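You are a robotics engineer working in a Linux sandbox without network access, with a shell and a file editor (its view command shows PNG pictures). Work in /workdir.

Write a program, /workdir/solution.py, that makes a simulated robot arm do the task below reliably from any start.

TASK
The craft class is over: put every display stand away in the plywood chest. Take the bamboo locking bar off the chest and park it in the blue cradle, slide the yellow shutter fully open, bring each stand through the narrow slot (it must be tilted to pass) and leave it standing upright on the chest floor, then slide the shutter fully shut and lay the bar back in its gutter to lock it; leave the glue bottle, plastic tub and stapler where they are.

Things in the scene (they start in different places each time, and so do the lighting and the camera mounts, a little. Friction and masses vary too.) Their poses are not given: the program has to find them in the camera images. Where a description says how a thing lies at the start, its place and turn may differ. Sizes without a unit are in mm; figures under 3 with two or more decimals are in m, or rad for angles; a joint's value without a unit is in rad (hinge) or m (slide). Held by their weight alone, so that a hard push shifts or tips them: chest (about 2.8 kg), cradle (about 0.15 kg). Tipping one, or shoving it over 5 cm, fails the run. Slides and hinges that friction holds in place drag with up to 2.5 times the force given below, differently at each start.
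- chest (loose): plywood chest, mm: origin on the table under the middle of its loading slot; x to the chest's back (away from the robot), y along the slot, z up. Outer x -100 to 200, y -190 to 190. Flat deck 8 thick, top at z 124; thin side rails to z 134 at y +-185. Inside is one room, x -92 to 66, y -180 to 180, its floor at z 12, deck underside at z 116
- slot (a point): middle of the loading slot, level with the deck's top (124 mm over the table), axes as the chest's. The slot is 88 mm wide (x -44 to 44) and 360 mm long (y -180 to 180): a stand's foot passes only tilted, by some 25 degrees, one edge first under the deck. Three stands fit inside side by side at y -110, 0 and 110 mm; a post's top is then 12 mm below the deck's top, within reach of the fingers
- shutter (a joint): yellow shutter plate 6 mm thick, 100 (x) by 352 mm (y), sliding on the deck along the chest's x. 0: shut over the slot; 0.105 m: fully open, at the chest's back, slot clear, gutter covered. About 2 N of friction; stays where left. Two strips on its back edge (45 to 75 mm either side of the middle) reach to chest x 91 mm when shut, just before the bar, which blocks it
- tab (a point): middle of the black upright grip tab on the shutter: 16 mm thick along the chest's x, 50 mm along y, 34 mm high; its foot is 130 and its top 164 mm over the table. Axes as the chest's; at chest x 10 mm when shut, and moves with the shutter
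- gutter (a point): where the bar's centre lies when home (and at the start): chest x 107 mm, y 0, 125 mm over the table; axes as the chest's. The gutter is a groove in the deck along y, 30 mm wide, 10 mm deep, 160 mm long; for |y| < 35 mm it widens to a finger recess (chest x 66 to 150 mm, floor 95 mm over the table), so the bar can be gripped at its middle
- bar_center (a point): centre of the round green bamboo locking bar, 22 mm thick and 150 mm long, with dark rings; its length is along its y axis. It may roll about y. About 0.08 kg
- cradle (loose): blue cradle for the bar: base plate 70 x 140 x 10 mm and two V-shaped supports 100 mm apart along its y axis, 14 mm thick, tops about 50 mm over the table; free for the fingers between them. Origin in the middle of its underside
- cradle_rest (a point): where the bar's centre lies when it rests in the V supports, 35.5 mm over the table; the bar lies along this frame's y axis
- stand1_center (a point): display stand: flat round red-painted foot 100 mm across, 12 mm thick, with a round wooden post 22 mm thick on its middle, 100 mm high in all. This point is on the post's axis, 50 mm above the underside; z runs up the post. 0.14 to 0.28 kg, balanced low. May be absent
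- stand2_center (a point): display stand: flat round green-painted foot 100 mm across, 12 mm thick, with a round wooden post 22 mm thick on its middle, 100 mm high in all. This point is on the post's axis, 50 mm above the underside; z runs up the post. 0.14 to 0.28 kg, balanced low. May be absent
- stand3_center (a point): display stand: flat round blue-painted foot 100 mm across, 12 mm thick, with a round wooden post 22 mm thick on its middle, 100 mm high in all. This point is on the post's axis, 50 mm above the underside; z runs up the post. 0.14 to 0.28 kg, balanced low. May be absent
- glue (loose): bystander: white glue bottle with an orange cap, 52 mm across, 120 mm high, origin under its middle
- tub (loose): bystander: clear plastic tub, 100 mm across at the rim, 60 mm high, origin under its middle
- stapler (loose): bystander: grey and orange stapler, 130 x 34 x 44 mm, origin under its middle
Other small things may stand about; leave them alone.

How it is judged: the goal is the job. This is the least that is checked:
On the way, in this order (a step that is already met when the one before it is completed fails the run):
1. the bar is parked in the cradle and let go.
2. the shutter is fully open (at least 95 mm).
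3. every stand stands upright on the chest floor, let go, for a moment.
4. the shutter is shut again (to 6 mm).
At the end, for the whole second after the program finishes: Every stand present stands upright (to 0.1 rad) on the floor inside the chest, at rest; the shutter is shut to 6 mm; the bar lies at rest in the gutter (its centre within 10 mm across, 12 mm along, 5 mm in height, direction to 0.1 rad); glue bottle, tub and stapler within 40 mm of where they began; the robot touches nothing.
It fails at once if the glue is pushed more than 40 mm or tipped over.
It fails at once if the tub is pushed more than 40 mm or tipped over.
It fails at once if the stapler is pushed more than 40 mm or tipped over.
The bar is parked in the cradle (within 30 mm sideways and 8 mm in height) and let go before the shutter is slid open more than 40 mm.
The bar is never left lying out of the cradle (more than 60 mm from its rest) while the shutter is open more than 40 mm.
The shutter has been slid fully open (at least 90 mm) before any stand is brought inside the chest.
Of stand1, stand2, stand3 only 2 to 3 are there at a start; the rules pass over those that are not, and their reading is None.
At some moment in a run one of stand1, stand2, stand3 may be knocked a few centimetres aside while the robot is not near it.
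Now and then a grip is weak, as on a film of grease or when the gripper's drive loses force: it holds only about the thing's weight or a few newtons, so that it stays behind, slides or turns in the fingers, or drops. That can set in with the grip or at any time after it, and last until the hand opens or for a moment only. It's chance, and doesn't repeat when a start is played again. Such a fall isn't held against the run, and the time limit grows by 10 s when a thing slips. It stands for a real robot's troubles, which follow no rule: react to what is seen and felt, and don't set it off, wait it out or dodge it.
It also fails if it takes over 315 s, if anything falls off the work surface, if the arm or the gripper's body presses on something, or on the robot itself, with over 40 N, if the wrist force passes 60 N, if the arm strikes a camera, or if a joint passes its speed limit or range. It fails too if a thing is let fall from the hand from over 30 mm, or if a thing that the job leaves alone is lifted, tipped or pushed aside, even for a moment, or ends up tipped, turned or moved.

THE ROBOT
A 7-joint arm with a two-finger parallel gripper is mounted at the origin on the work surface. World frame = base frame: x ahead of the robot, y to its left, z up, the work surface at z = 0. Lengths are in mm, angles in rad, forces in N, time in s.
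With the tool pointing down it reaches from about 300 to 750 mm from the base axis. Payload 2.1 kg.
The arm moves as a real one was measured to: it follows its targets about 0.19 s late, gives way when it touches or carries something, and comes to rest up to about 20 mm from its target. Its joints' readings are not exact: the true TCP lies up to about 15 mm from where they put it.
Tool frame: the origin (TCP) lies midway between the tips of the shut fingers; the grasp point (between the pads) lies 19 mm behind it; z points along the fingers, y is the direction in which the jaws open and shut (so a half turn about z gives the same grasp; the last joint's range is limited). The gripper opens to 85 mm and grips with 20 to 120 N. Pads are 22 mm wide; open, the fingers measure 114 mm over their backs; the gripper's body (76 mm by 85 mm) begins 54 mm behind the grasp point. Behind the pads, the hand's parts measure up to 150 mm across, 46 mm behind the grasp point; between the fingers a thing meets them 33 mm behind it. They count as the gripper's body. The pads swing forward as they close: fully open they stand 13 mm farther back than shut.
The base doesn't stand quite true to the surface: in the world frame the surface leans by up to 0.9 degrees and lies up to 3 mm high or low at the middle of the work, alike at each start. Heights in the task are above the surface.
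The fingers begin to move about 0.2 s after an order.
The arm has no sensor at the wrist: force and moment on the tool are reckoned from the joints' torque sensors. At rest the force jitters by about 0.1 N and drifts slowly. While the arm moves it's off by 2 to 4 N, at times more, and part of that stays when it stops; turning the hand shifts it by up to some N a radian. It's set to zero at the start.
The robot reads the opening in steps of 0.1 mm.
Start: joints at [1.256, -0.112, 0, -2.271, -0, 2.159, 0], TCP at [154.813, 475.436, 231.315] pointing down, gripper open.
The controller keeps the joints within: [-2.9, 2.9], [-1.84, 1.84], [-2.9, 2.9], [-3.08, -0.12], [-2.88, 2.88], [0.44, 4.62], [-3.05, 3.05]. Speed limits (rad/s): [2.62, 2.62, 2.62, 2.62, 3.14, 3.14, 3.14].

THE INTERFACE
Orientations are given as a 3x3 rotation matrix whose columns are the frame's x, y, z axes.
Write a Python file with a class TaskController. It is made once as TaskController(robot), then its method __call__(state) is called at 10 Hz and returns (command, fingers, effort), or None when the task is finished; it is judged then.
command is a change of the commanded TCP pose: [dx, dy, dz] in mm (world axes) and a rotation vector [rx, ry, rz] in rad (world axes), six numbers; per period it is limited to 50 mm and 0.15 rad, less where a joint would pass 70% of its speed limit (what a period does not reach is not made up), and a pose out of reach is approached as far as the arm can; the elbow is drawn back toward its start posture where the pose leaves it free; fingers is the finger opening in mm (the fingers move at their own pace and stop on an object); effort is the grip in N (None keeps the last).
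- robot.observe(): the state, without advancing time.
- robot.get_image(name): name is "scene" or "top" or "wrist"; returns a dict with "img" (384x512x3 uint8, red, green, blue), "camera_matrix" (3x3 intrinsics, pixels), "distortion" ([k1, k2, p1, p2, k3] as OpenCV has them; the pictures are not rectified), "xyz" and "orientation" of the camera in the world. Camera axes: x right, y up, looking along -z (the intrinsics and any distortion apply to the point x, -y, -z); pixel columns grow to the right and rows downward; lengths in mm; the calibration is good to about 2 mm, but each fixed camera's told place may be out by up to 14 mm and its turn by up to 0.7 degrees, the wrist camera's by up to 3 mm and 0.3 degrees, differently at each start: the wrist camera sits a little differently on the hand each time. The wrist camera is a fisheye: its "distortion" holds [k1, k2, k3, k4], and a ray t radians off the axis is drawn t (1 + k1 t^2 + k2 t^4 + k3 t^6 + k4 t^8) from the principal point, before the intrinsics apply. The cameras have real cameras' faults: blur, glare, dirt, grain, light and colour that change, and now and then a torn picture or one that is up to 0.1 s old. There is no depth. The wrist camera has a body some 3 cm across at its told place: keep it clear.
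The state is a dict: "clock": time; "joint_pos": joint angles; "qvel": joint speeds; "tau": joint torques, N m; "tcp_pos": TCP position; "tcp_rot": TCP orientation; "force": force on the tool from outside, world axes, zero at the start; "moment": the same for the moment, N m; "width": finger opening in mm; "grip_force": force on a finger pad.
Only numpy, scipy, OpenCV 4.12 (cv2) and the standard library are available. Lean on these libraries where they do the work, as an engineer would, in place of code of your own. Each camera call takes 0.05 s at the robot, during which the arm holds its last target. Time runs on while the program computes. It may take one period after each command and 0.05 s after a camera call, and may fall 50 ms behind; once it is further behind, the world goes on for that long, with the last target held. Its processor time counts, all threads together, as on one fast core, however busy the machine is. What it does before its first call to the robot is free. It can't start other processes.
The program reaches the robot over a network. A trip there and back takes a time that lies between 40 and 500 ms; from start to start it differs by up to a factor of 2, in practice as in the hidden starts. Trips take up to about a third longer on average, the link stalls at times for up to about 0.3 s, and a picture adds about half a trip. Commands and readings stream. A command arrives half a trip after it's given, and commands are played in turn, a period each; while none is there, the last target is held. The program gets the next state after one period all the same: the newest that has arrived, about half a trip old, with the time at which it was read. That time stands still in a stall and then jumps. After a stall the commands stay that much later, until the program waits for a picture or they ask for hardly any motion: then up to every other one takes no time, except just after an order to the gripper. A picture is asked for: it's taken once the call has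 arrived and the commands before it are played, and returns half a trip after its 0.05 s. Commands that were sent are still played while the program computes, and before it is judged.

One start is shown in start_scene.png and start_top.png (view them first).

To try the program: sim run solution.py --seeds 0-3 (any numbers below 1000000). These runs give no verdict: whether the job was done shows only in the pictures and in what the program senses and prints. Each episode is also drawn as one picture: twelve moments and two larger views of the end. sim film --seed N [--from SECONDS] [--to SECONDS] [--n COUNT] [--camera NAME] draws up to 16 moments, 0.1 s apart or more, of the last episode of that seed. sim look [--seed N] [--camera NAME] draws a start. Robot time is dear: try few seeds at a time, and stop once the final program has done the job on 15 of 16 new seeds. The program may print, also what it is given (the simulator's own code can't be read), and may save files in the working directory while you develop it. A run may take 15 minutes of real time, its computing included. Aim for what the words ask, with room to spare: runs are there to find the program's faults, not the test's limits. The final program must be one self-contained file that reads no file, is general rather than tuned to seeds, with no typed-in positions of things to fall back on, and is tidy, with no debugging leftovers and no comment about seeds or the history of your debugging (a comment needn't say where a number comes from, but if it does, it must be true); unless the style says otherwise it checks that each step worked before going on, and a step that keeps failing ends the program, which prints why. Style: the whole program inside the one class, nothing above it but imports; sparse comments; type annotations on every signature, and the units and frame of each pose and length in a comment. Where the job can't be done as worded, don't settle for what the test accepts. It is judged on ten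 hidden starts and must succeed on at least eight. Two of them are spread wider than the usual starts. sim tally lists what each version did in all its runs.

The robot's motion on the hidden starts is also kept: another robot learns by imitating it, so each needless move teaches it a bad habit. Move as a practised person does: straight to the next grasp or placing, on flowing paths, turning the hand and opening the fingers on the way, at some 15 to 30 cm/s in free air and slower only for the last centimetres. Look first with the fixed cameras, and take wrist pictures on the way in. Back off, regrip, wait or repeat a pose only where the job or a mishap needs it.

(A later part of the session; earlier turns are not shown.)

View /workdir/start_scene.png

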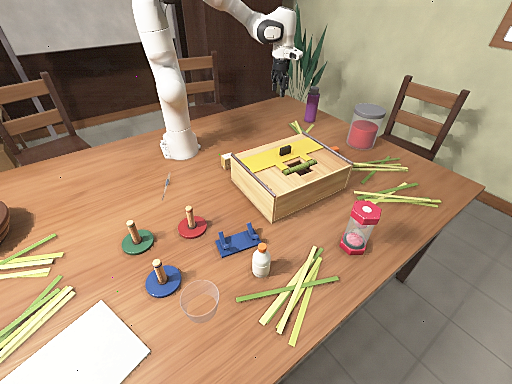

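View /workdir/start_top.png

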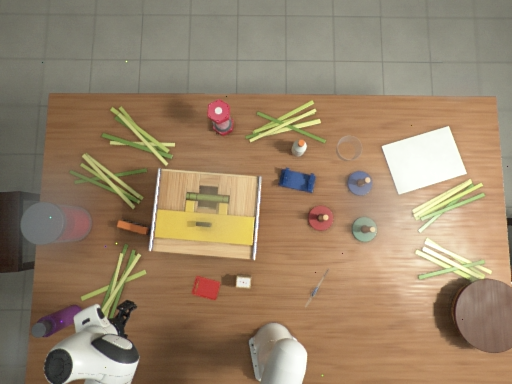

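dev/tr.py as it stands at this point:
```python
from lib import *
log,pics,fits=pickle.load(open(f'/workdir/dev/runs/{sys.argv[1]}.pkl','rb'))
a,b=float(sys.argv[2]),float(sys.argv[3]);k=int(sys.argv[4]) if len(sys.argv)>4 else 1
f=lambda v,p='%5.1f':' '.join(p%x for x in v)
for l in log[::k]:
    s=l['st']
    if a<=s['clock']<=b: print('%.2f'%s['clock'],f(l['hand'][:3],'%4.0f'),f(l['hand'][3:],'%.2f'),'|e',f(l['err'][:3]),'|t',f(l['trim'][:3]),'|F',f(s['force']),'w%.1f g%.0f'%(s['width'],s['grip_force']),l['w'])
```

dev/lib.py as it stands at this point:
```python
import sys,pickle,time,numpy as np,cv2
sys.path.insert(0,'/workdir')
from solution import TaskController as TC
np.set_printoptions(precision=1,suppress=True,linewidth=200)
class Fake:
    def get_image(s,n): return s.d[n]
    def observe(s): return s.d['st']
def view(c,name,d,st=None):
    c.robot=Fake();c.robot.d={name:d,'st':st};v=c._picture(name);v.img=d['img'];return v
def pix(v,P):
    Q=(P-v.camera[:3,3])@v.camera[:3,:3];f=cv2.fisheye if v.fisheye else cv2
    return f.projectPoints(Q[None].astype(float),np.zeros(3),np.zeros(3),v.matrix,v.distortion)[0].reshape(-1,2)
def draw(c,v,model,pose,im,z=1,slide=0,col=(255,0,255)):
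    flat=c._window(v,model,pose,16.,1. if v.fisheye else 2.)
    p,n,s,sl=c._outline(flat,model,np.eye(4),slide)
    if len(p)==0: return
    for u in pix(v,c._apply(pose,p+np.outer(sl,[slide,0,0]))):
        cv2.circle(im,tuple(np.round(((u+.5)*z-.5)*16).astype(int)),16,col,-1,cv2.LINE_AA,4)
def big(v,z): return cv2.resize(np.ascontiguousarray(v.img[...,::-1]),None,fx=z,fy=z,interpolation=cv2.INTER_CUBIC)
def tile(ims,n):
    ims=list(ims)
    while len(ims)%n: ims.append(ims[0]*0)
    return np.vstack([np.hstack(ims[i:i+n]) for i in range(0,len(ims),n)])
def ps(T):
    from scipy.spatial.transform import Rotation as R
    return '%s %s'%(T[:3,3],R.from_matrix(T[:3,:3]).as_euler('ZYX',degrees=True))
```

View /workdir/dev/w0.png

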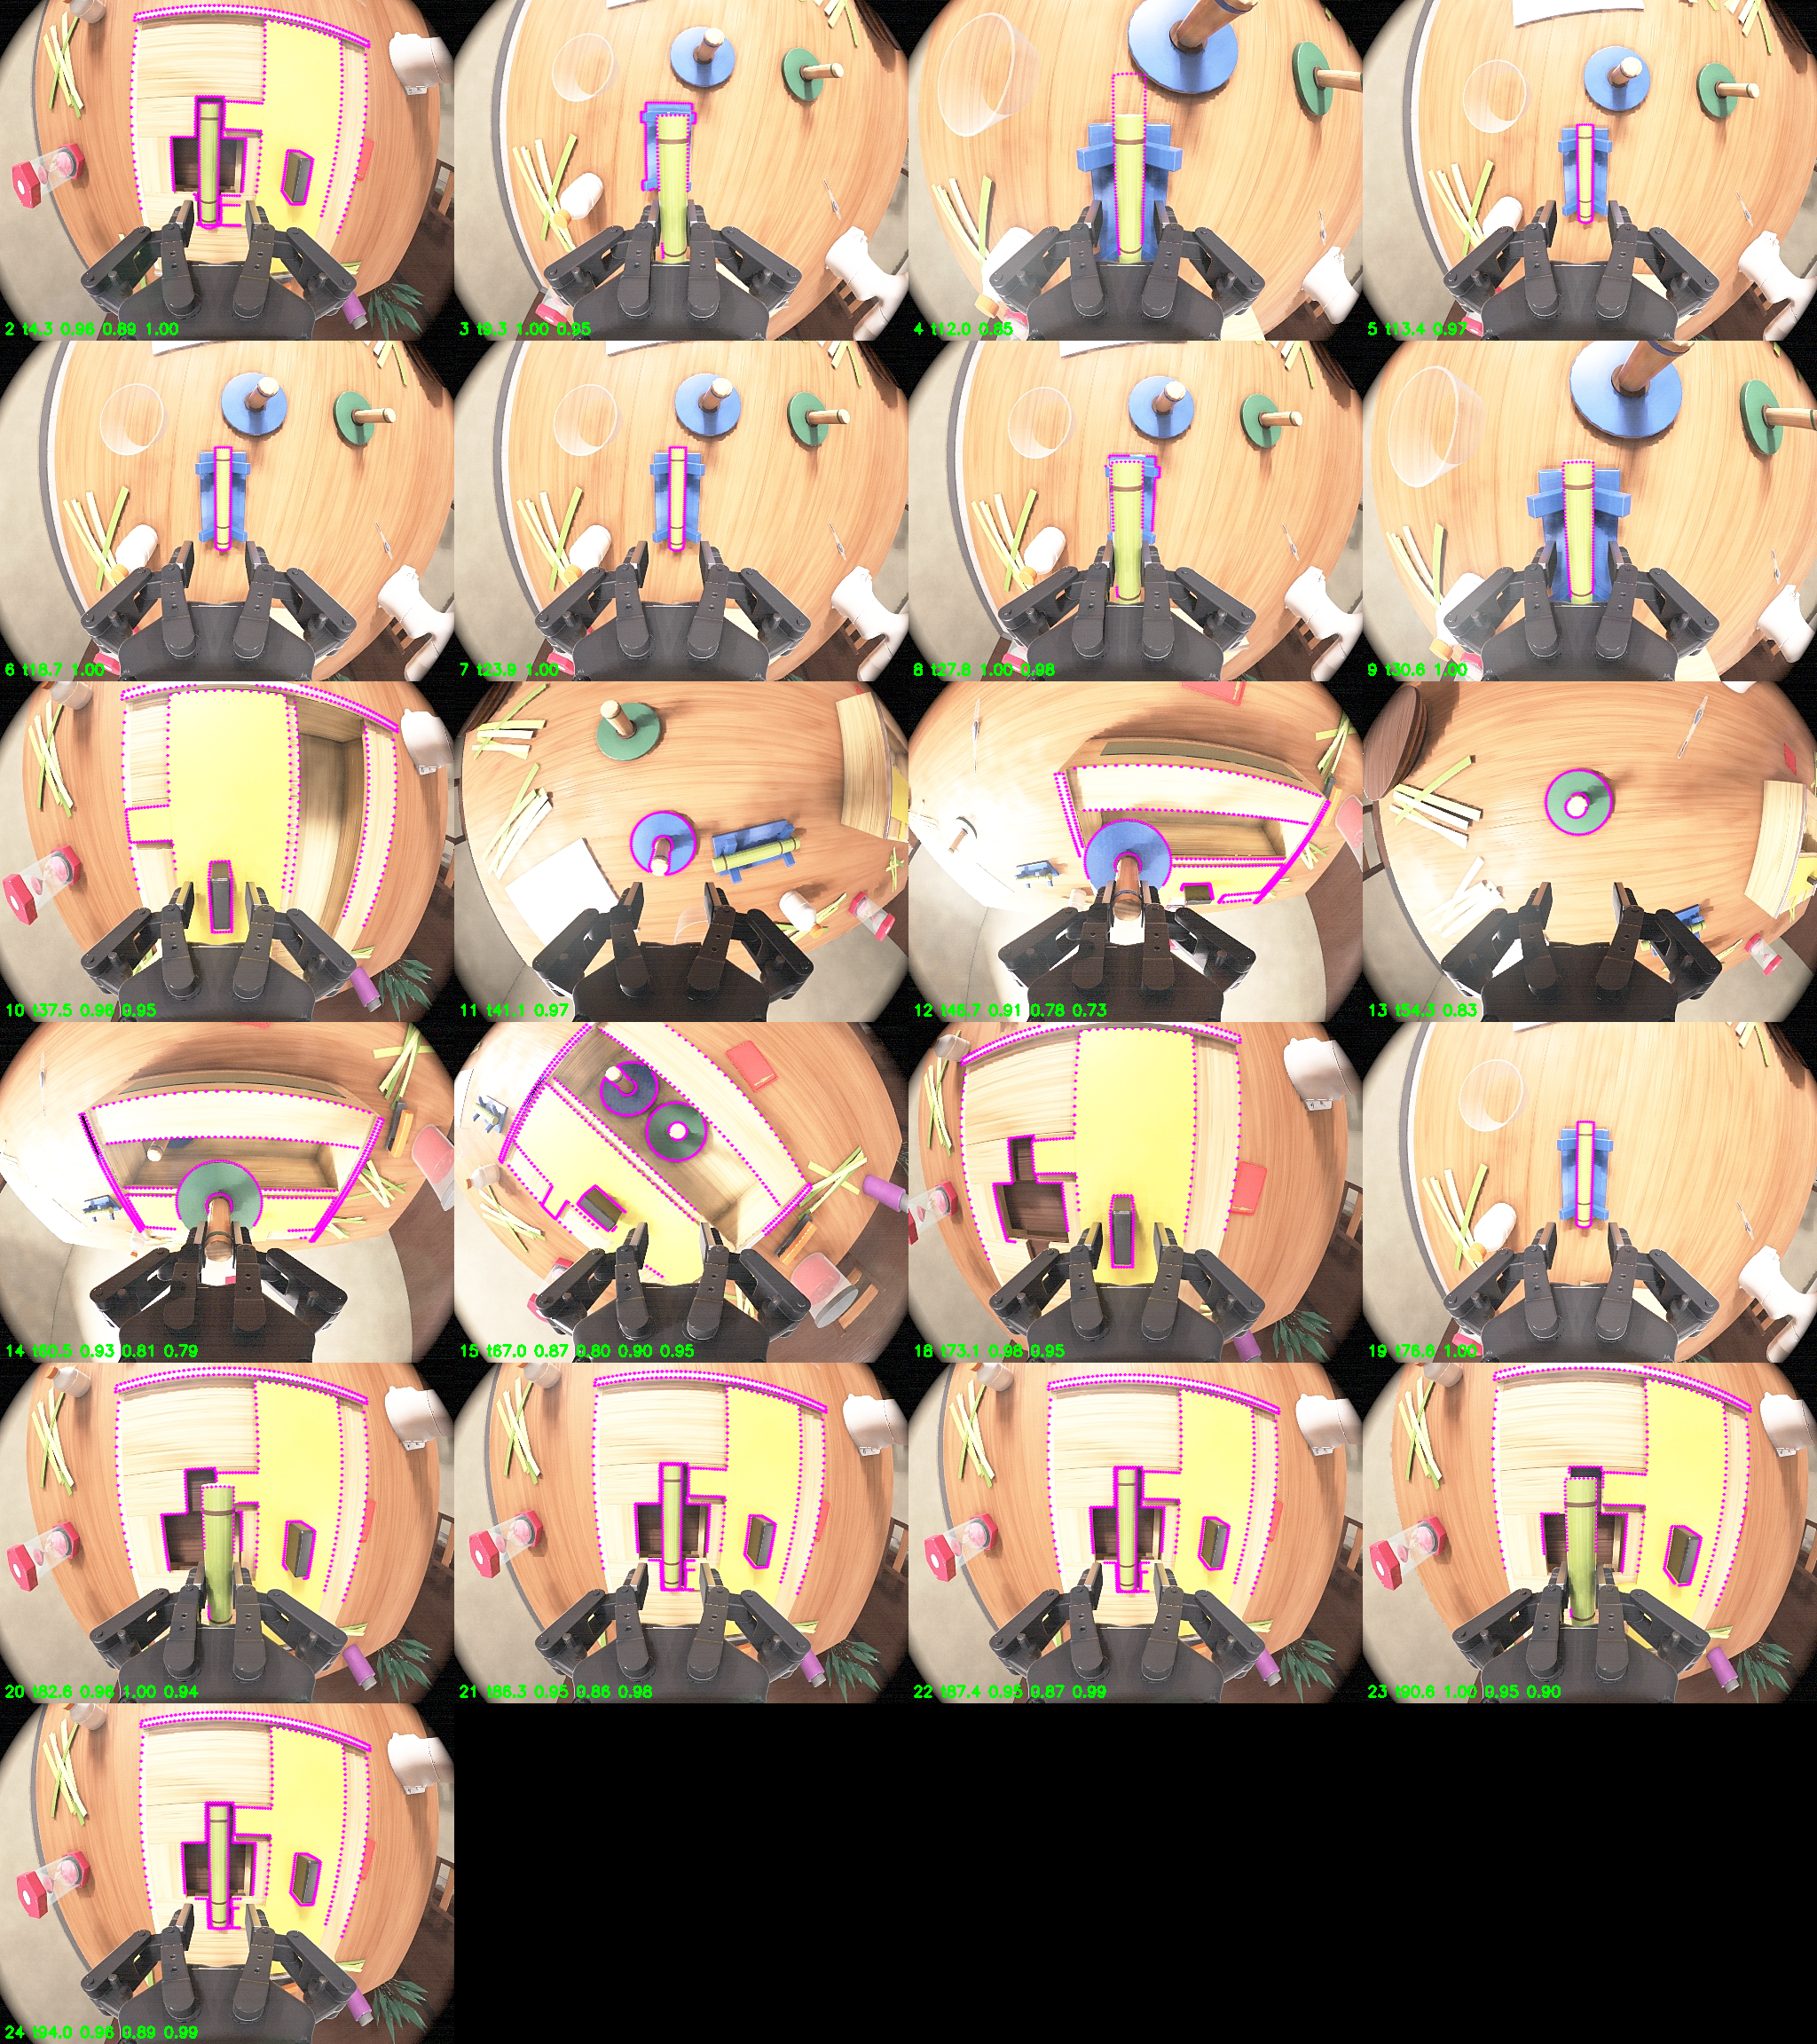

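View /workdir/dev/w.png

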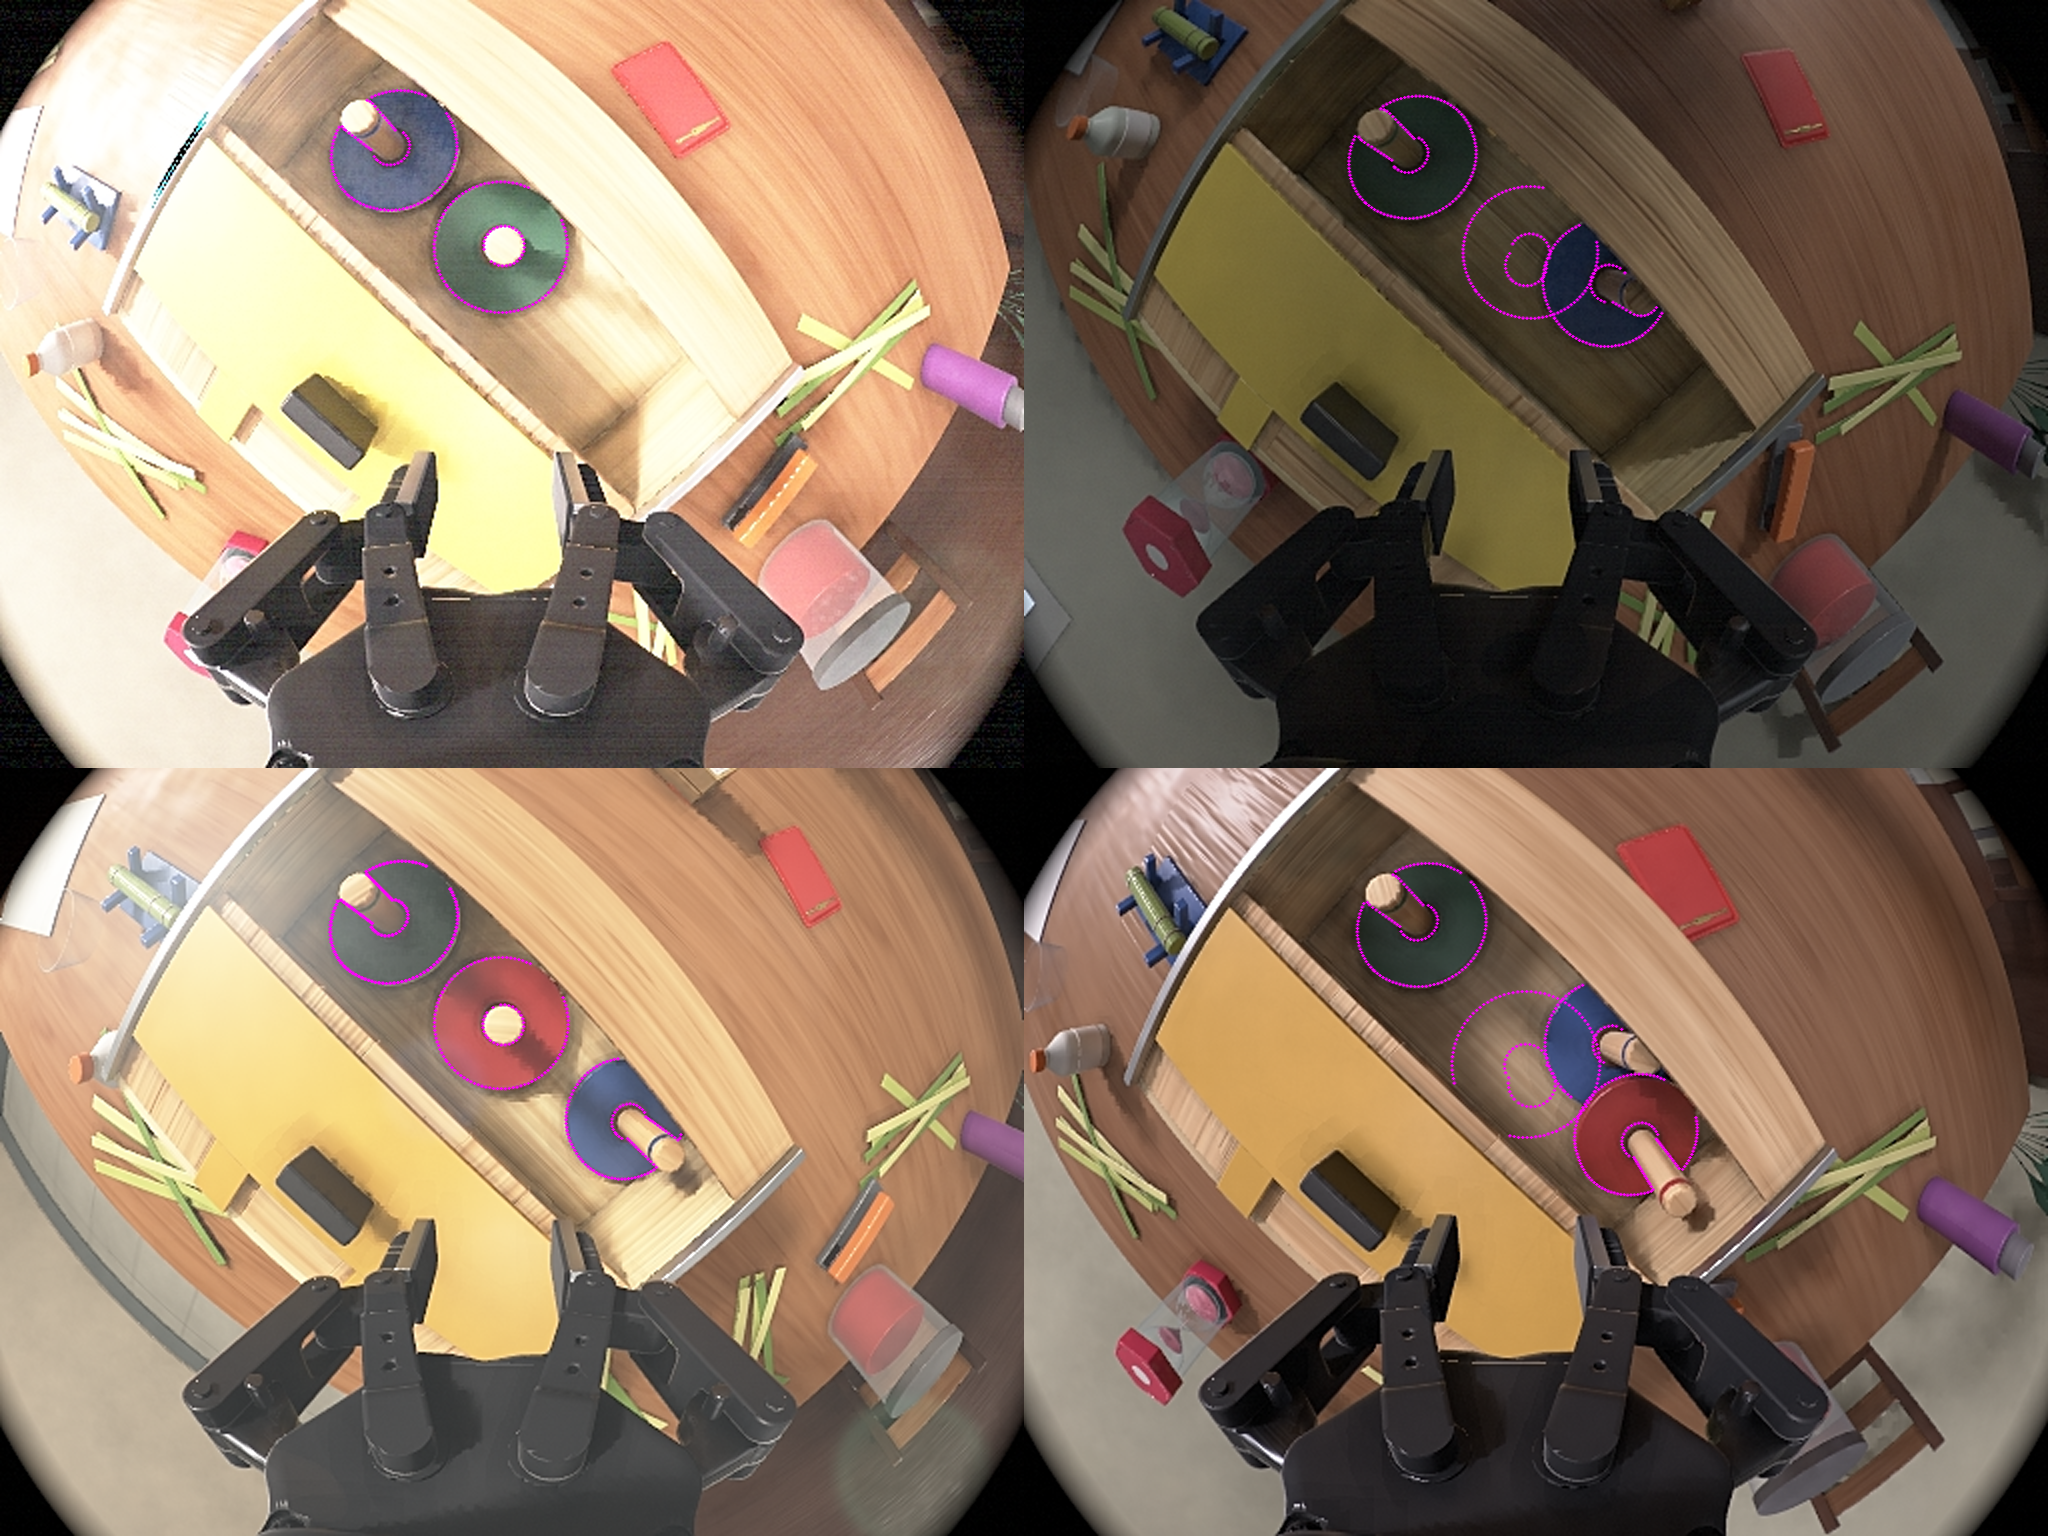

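```bash
cd /workdir/dev; python3 - <<'E'
import pickle
for sd in (1,2,3):
    log,pics,fits=pickle.load(open(f'runs/{sd}.pkl','rb'));w=None;o=[]
    for l in log:
        if l['w']!=w and ('release' in l['w'] or 'grip' in l['w'] or 'inspect/look' in l['w']): o.append('%.1f %s'%(l['st']['clock'],l['w'].split('/')[-1]))
        w=l['w']
    print(sd,o)
E
python3 tr.py 1 49 54 1; cd ..; sim film --seed 1 --from 49.5 --to 54 --n 12 --camera wrist;  sim film --seed 3 --from 46 --to 62 --n 16 --camera top
```

```text
1 ['6.0 grip', '11.2 release', '16.1 grip', '19.0 release', '24.4 grip', '26.4 release', '29.4 grip', '37.0 release', '42.2 grip', '50.4 release', '52.5 settle', '55.7 grip', '58.3 release', '63.7 grip', '69.5 release']
2 ['6.3 grip', '11.4 release', '15.4 grip', '17.9 release', '22.8 grip', '29.5 release', '34.5 grip', '42.7 release', '48.5 grip', '57.5 release', '59.5 settle', '64.0 grip', '66.5 release', '71.7 grip', '77.1 release']
3 ['6.4 grip', '11.6 release', '15.6 grip', '18.0 release', '23.3 grip', '30.8 release', '36.2 grip', '37.8 release', '41.0 grip', '49.4 release', '55.2 grip', '64.4 release', '66.5 settle', '69.4 grip', '72.5 release']
49.04  515  243  155 0.09 0.05 |e   1.8   3.2  -5.4 |t   8.6   6.4   5.2 |F  -2.7  -1.1  -0.4 w19.8 g98 stow_all/retry/stow/bring_in/lower/move
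49.14  519  243  150 0.09 0.03 |e   0.8   2.4  -5.0 |t   8.7   6.8   4.5 |F  -2.4  -0.6   0.2 w19.8 g98 stow_all/retry/stow/bring_in/lower/move
49.24  521  244  142 0.09 0.01 |e  -0.4   1.6  -3.7 |t   8.7   7.1   4.0 |F  -2.1   1.2  -0.5 w19.8 g98 stow_all/retry/stow/bring_in/lower/move
49.34  523  244  131 0.09 0.00 |e  -1.4   0.8  -1.8 |t   8.5   7.2   3.7 |F  -2.3   0.0  -2.0 w19.8 g98 stow_all/retry/stow/bring_in/lower/move
49.44  523  244  119 0.09 0.00 |e  -2.3   0.1   0.1 |t   8.2   7.2   3.8 |F  -2.1  -0.5  -2.1 w19.8 g98 stow_all/retry/stow/bring_in/lower/move
49.54  524  244  110 0.09 0.00 |e  -3.1  -0.7   1.4 |t   7.8   7.1   3.9 |F  -1.3  -0.8  -1.2 w19.8 g98 stow_all/retry/stow/bring_in/lower/move
49.64  524  244  104 0.09 0.00 |e  -3.0  -1.6   2.8 |t   7.4   6.9   4.0 |F  -1.7   0.2   0.1 w19.8 g98 stow_all/retry/stow/bring_in/lower/move
49.74  524  244   99 0.09 0.00 |e  -0.6  -1.6   4.0 |t   7.3   6.7   4.3 |F  -1.3  -1.7  -0.2 w19.8 g98 stow_all/retry/stow/bring_in/lower/move
49.84  524  244   93 0.09 0.00 |e   2.1  -1.3   4.5 |t   7.6   6.5   4.5 |F  -1.4  -1.5  -0.5 w19.8 g98 stow_all/retry/stow/bring_in/lower/move
49.94  524  244   89 0.09 0.00 |e   3.3  -1.3   4.1 |t   8.1   6.3   4.8 |F  -2.4  -0.8  -0.2 w19.8 g98 stow_all/retry/stow/bring_in/lower/move
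50.04  524  244   87 0.09 0.00 |e   3.1  -1.3   2.9 |t   8.6   6.1   5.1 |F  -2.9  -0.3  -0.3 w19.8 g98 stow_all/retry/stow/bring_in/lower/move
50.14  524  244   86 0.09 0.00 |e   2.2  -1.4   1.5 |t   8.9   5.9   5.2 |F  -3.1  -0.3   0.6 w19.8 g98 stow_all/retry/stow/bring_in/lower/move
50.24  524  244   86 0.09 0.00 |e   1.1  -1.3   0.5 |t   8.9   5.9   5.2 |F  -2.5  -0.3   0.3 w19.8 g98 stow_all/retry/stow/bring_in/lower/settle
50.34  524  244   86 0.09 0.00 |e   0.3  -1.0   0.0 |t   8.9   5.9   5.2 |F  -3.3   0.7   0.5 w19.8 g98 stow_all/retry/stow/bring_in/lower/settle
50.44  524  244   86 0.09 0.00 |e  -0.3  -0.4  -0.2 |t   8.9   5.9   5.2 |F  -3.2   0.4   0.9 w19.8 g98 stow_all/retry/stow/release
50.54  524  244   86 0.09 0.00 |e  -0.4  -0.3  -0.4 |t   8.9   5.9   5.2 |F  -3.1   0.3   1.5 w19.8 g98 stow_all/retry/stow/release
50.64  524  244   86 0.09 0.00 |e  -0.5  -0.6  -0.5 |t   8.9   5.9   5.2 |F  -3.0  -0.1   1.6 w19.8 g98 stow_all/retry/stow/release
50.74  524  244   86 0.09 0.00 |e  -0.7  -0.9  -0.5 |t   8.9   5.9   5.2 |F  -3.2  -0.5   3.5 w24.6 g0 stow_all/retry/stow/release
50.84  524  244   87 0.09 0.00 |e  -1.9  -1.6  -1.3 |t   8.6   5.6   5.0 |F  -2.7  -0.2   2.9 w39.3 g0 stow_all/inspect/move
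50.94  524  244   92 0.09 0.00 |e  -3.0  -2.2  -2.0 |t   8.1   5.2   4.6 |F  -2.4   0.2   2.8 w44.0 g0 stow_all/inspect/move
51.04  524  244  103 0.09 0.00 |e  -3.4  -2.5  -2.0 |t   7.4   4.7   4.3 |F  -2.5   0.4   2.9 w44.0 g0 stow_all/inspect/move
51.14  524  244  120 0.09 0.00 |e  -3.4  -2.5  -0.7 |t   6.8   4.3   4.2 |F  -2.5   0.4   2.4 w44.0 g0 stow_all/inspect/move
51.24  524  244  139 0.09 0.00 |e  -4.0  -2.8   2.0 |t   6.2   3.8   4.4 |F  -2.7   0.4   1.4 w44.0 g0 stow_all/inspect/move
51.34  525  246  158 0.11 0.00 |e  -6.0  -3.7   5.0 |t   5.3   3.3   4.7 |F  -3.0   0.5   0.2 w44.0 g0 stow_all/inspect/move
51.44  528  248  173 0.15 0.00 |e  -7.4  -3.9   6.6 |t   4.5   2.8   5.0 |F  -2.6   1.6  -0.9 w44.0 g0 stow_all/inspect/move
51.54  533  253  182 0.22 0.00 |e  -8.2  -3.6   5.2 |t   3.7   2.5   5.1 |F  -2.7   0.1  -1.9 w44.0 g0 stow_all/inspect/move
51.64  539  259  188 0.31 0.00 |e  -8.2  -3.0   1.4 |t   3.0   2.2   5.1 |F  -2.1  -0.0   0.1 w44.0 g0 stow_all/inspect/move
51.74  546  266  191 0.42 0.00 |e  -7.2  -2.5  -3.1 |t   2.3   2.0   5.0 |F  -2.6   0.7   0.2 w44.0 g0 stow_all/inspect/move
51.84  554  273  194 0.53 0.00 |e  -5.3  -2.1  -6.2 |t   1.8   1.8   4.8 |F  -2.0   0.2   1.3 w44.0 g0 stow_all/inspect/move
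51.94  561  280  197 0.64 0.00 |e  -3.1  -1.5  -7.0 |t   1.6   1.7   4.4 |F  -1.9   1.1  -0.5 w44.0 g0 stow_all/inspect/move
52.04  568  286  200 0.74 0.00 |e  -0.1  -0.1  -7.3 |t   1.6   1.6   3.7 |F  -1.8  -0.8  -0.7 w44.0 g0 stow_all/inspect/move
52.14  572  291  202 0.81 0.00 |e   2.2   1.0  -7.0 |t   1.7   1.7   2.9 |F  -1.8  -0.2   0.4 w44.0 g0 stow_all/inspect/move
52.24  575  294  203 0.85 0.00 |e   3.3   1.6  -5.9 |t   2.0   1.8   2.3 |F  -1.0  -1.0   0.7 w44.0 g0 stow_all/inspect/move
52.34  577  295  204 0.87 0.00 |e   3.4   1.5  -4.1 |t   2.3   2.0   1.8 |F   0.0  -1.3  -0.2 w44.0 g0 stow_all/inspect/move
52.44  577  295  204 0.87 0.00 |e   3.0   1.0  -2.0 |t   2.6   2.1   1.5 |F  -1.3   1.1   0.1 w44.0 g0 stow_all/inspect/move
52.54  577  295  204 0.87 0.00 |e   2.3   0.2  -0.1 |t   2.6   2.1   1.5 |F  -0.3   0.4   0.9 w44.0 g0 stow_all/inspect/look/settle
52.64  577  295  204 0.87 0.00 |e   1.7  -0.6   1.4 |t   2.6   2.1   1.5 |F  -0.5   0.1   0.8 w44.0 g0 stow_all/inspect/look/settle
52.74  577  295  204 0.88 0.00 |e   1.8  -0.8   2.4 |t   2.9   1.9   1.9 |F  -0.9   0.5   0.7 w44.0 g0 slide/move
picture: /workdir/pics/part_0_1.png
picture: /workdir/pics/part_1_3.png
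```

View /workdir/pics/part_0_1.png

View /workdir/pics/part_1_3.png

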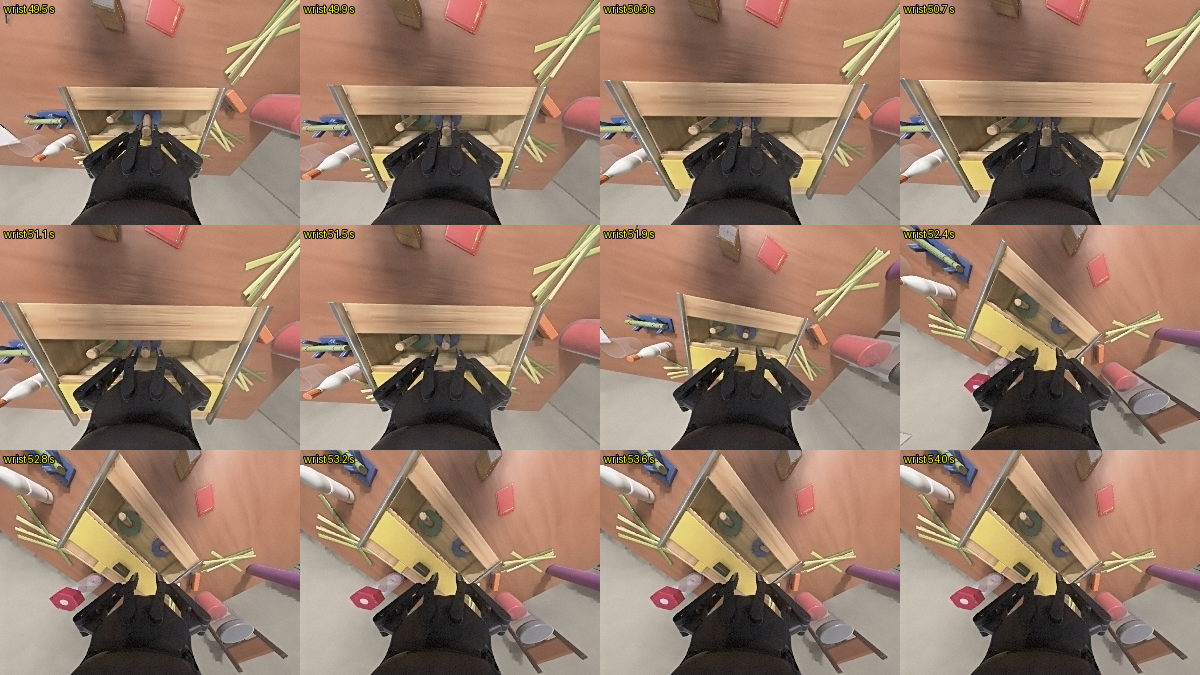

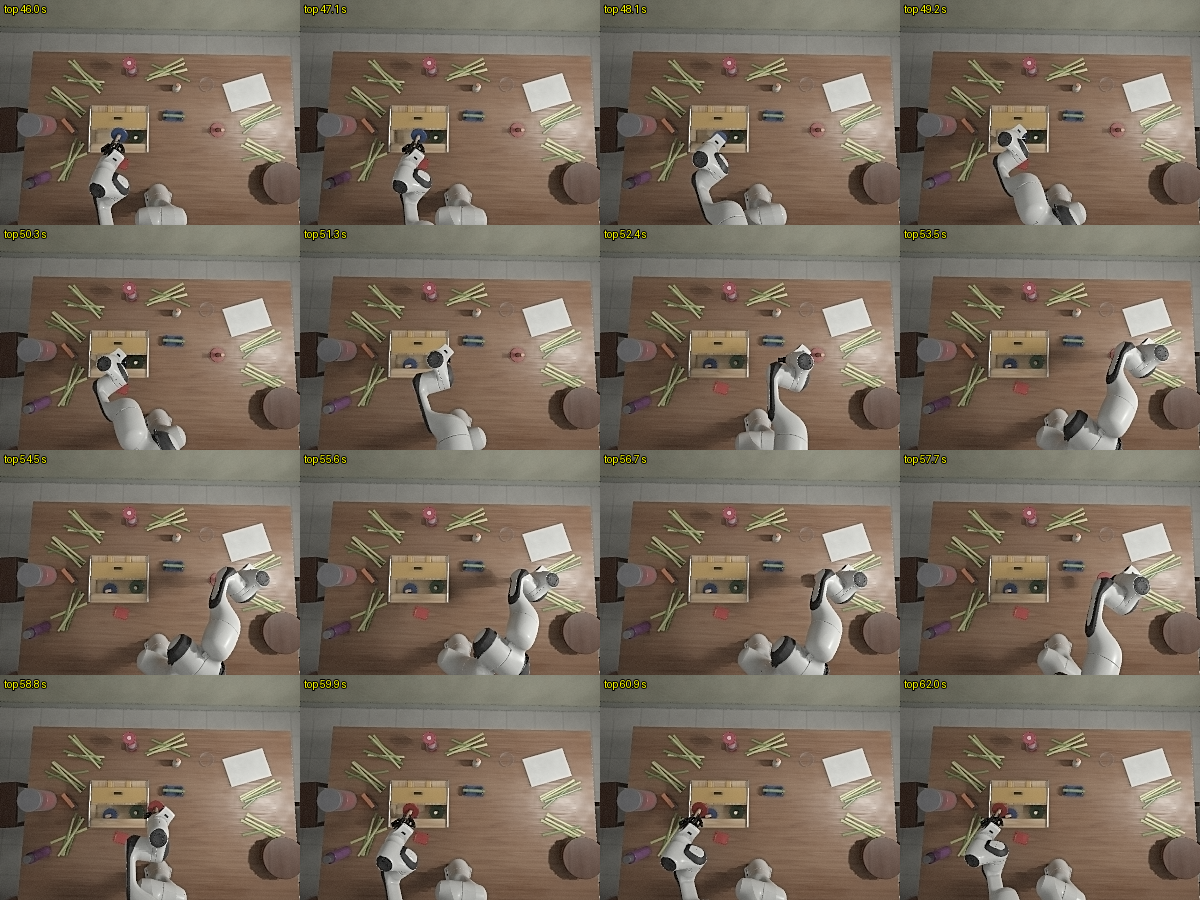

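```bash
cd /workdir/dev; python3 - <<'E'
from lib import *
c=TC(None)
log,pics,fits=pickle.load(open('runs/0.pkl','rb'));n,d,o=pics[4];v=view(c,n,d,o)
g=[x for x in fits if x[0]==3][-1][3].pose@c._pose(c.REST);m=c._bar_model()
fl=c._window(v,m,g,35,2);F=c._edge_field(fl.lab,m.colour,1.)*fl.seen[...,None]
S,first=c._match(fl,F,m,np.eye(4));print(S.max(1).round(2).tolist(),first)
im=np.hstack([cv2.cvtColor(fl.lab,cv2.COLOR_Lab2BGR)*(.5+.5*fl.seen[...,None])]+[np.repeat(F[...,k:k+1]*.5+.5,3,2) for k in range(4)])
cv2.imwrite('w.png',cv2.resize(im*255,None,fx=5,fy=5,interpolation=0))
E
```

View /workdir/dev/w.png

```text
[0.7799999713897705, 0.7900000214576721, 0.8100000023841858, 0.8199999928474426, 0.8500000238418579, 0.8799999952316284, 0.9300000071525574, 0.9700000286102295, 0.949999988079071, 0.9200000166893005, 0.9200000166893005, 0.9300000071525574, 0.9599999785423279, 0.9900000095367432, 1.0199999809265137, 1.0499999523162842, 1.100000023841858, 1.149999976158142, 1.1699999570846558, 1.149999976158142, 1.1100000143051147, 1.090000033378601, 1.0800000429153442, 1.090000033378601, 1.100000023841858, 1.1200000047683716, 1.1399999856948853, 1.149999976158142, 1.159999966621399, 1.1699999570846558, 1.1699999570846558, 1.1699999570846558, 1.1699999570846558, 1.159999966621399, 1.149999976158142, 1.1299999952316284, 1.1100000143051147, 1.090000033378601, 1.090000033378601, 1.1100000143051147] [-38.  38.]
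[ WARN:0@0.961] global loadsave.cpp:1063 imwrite_ Unsupported depth image for selected encoder is fallbacked to CV_8U.
```

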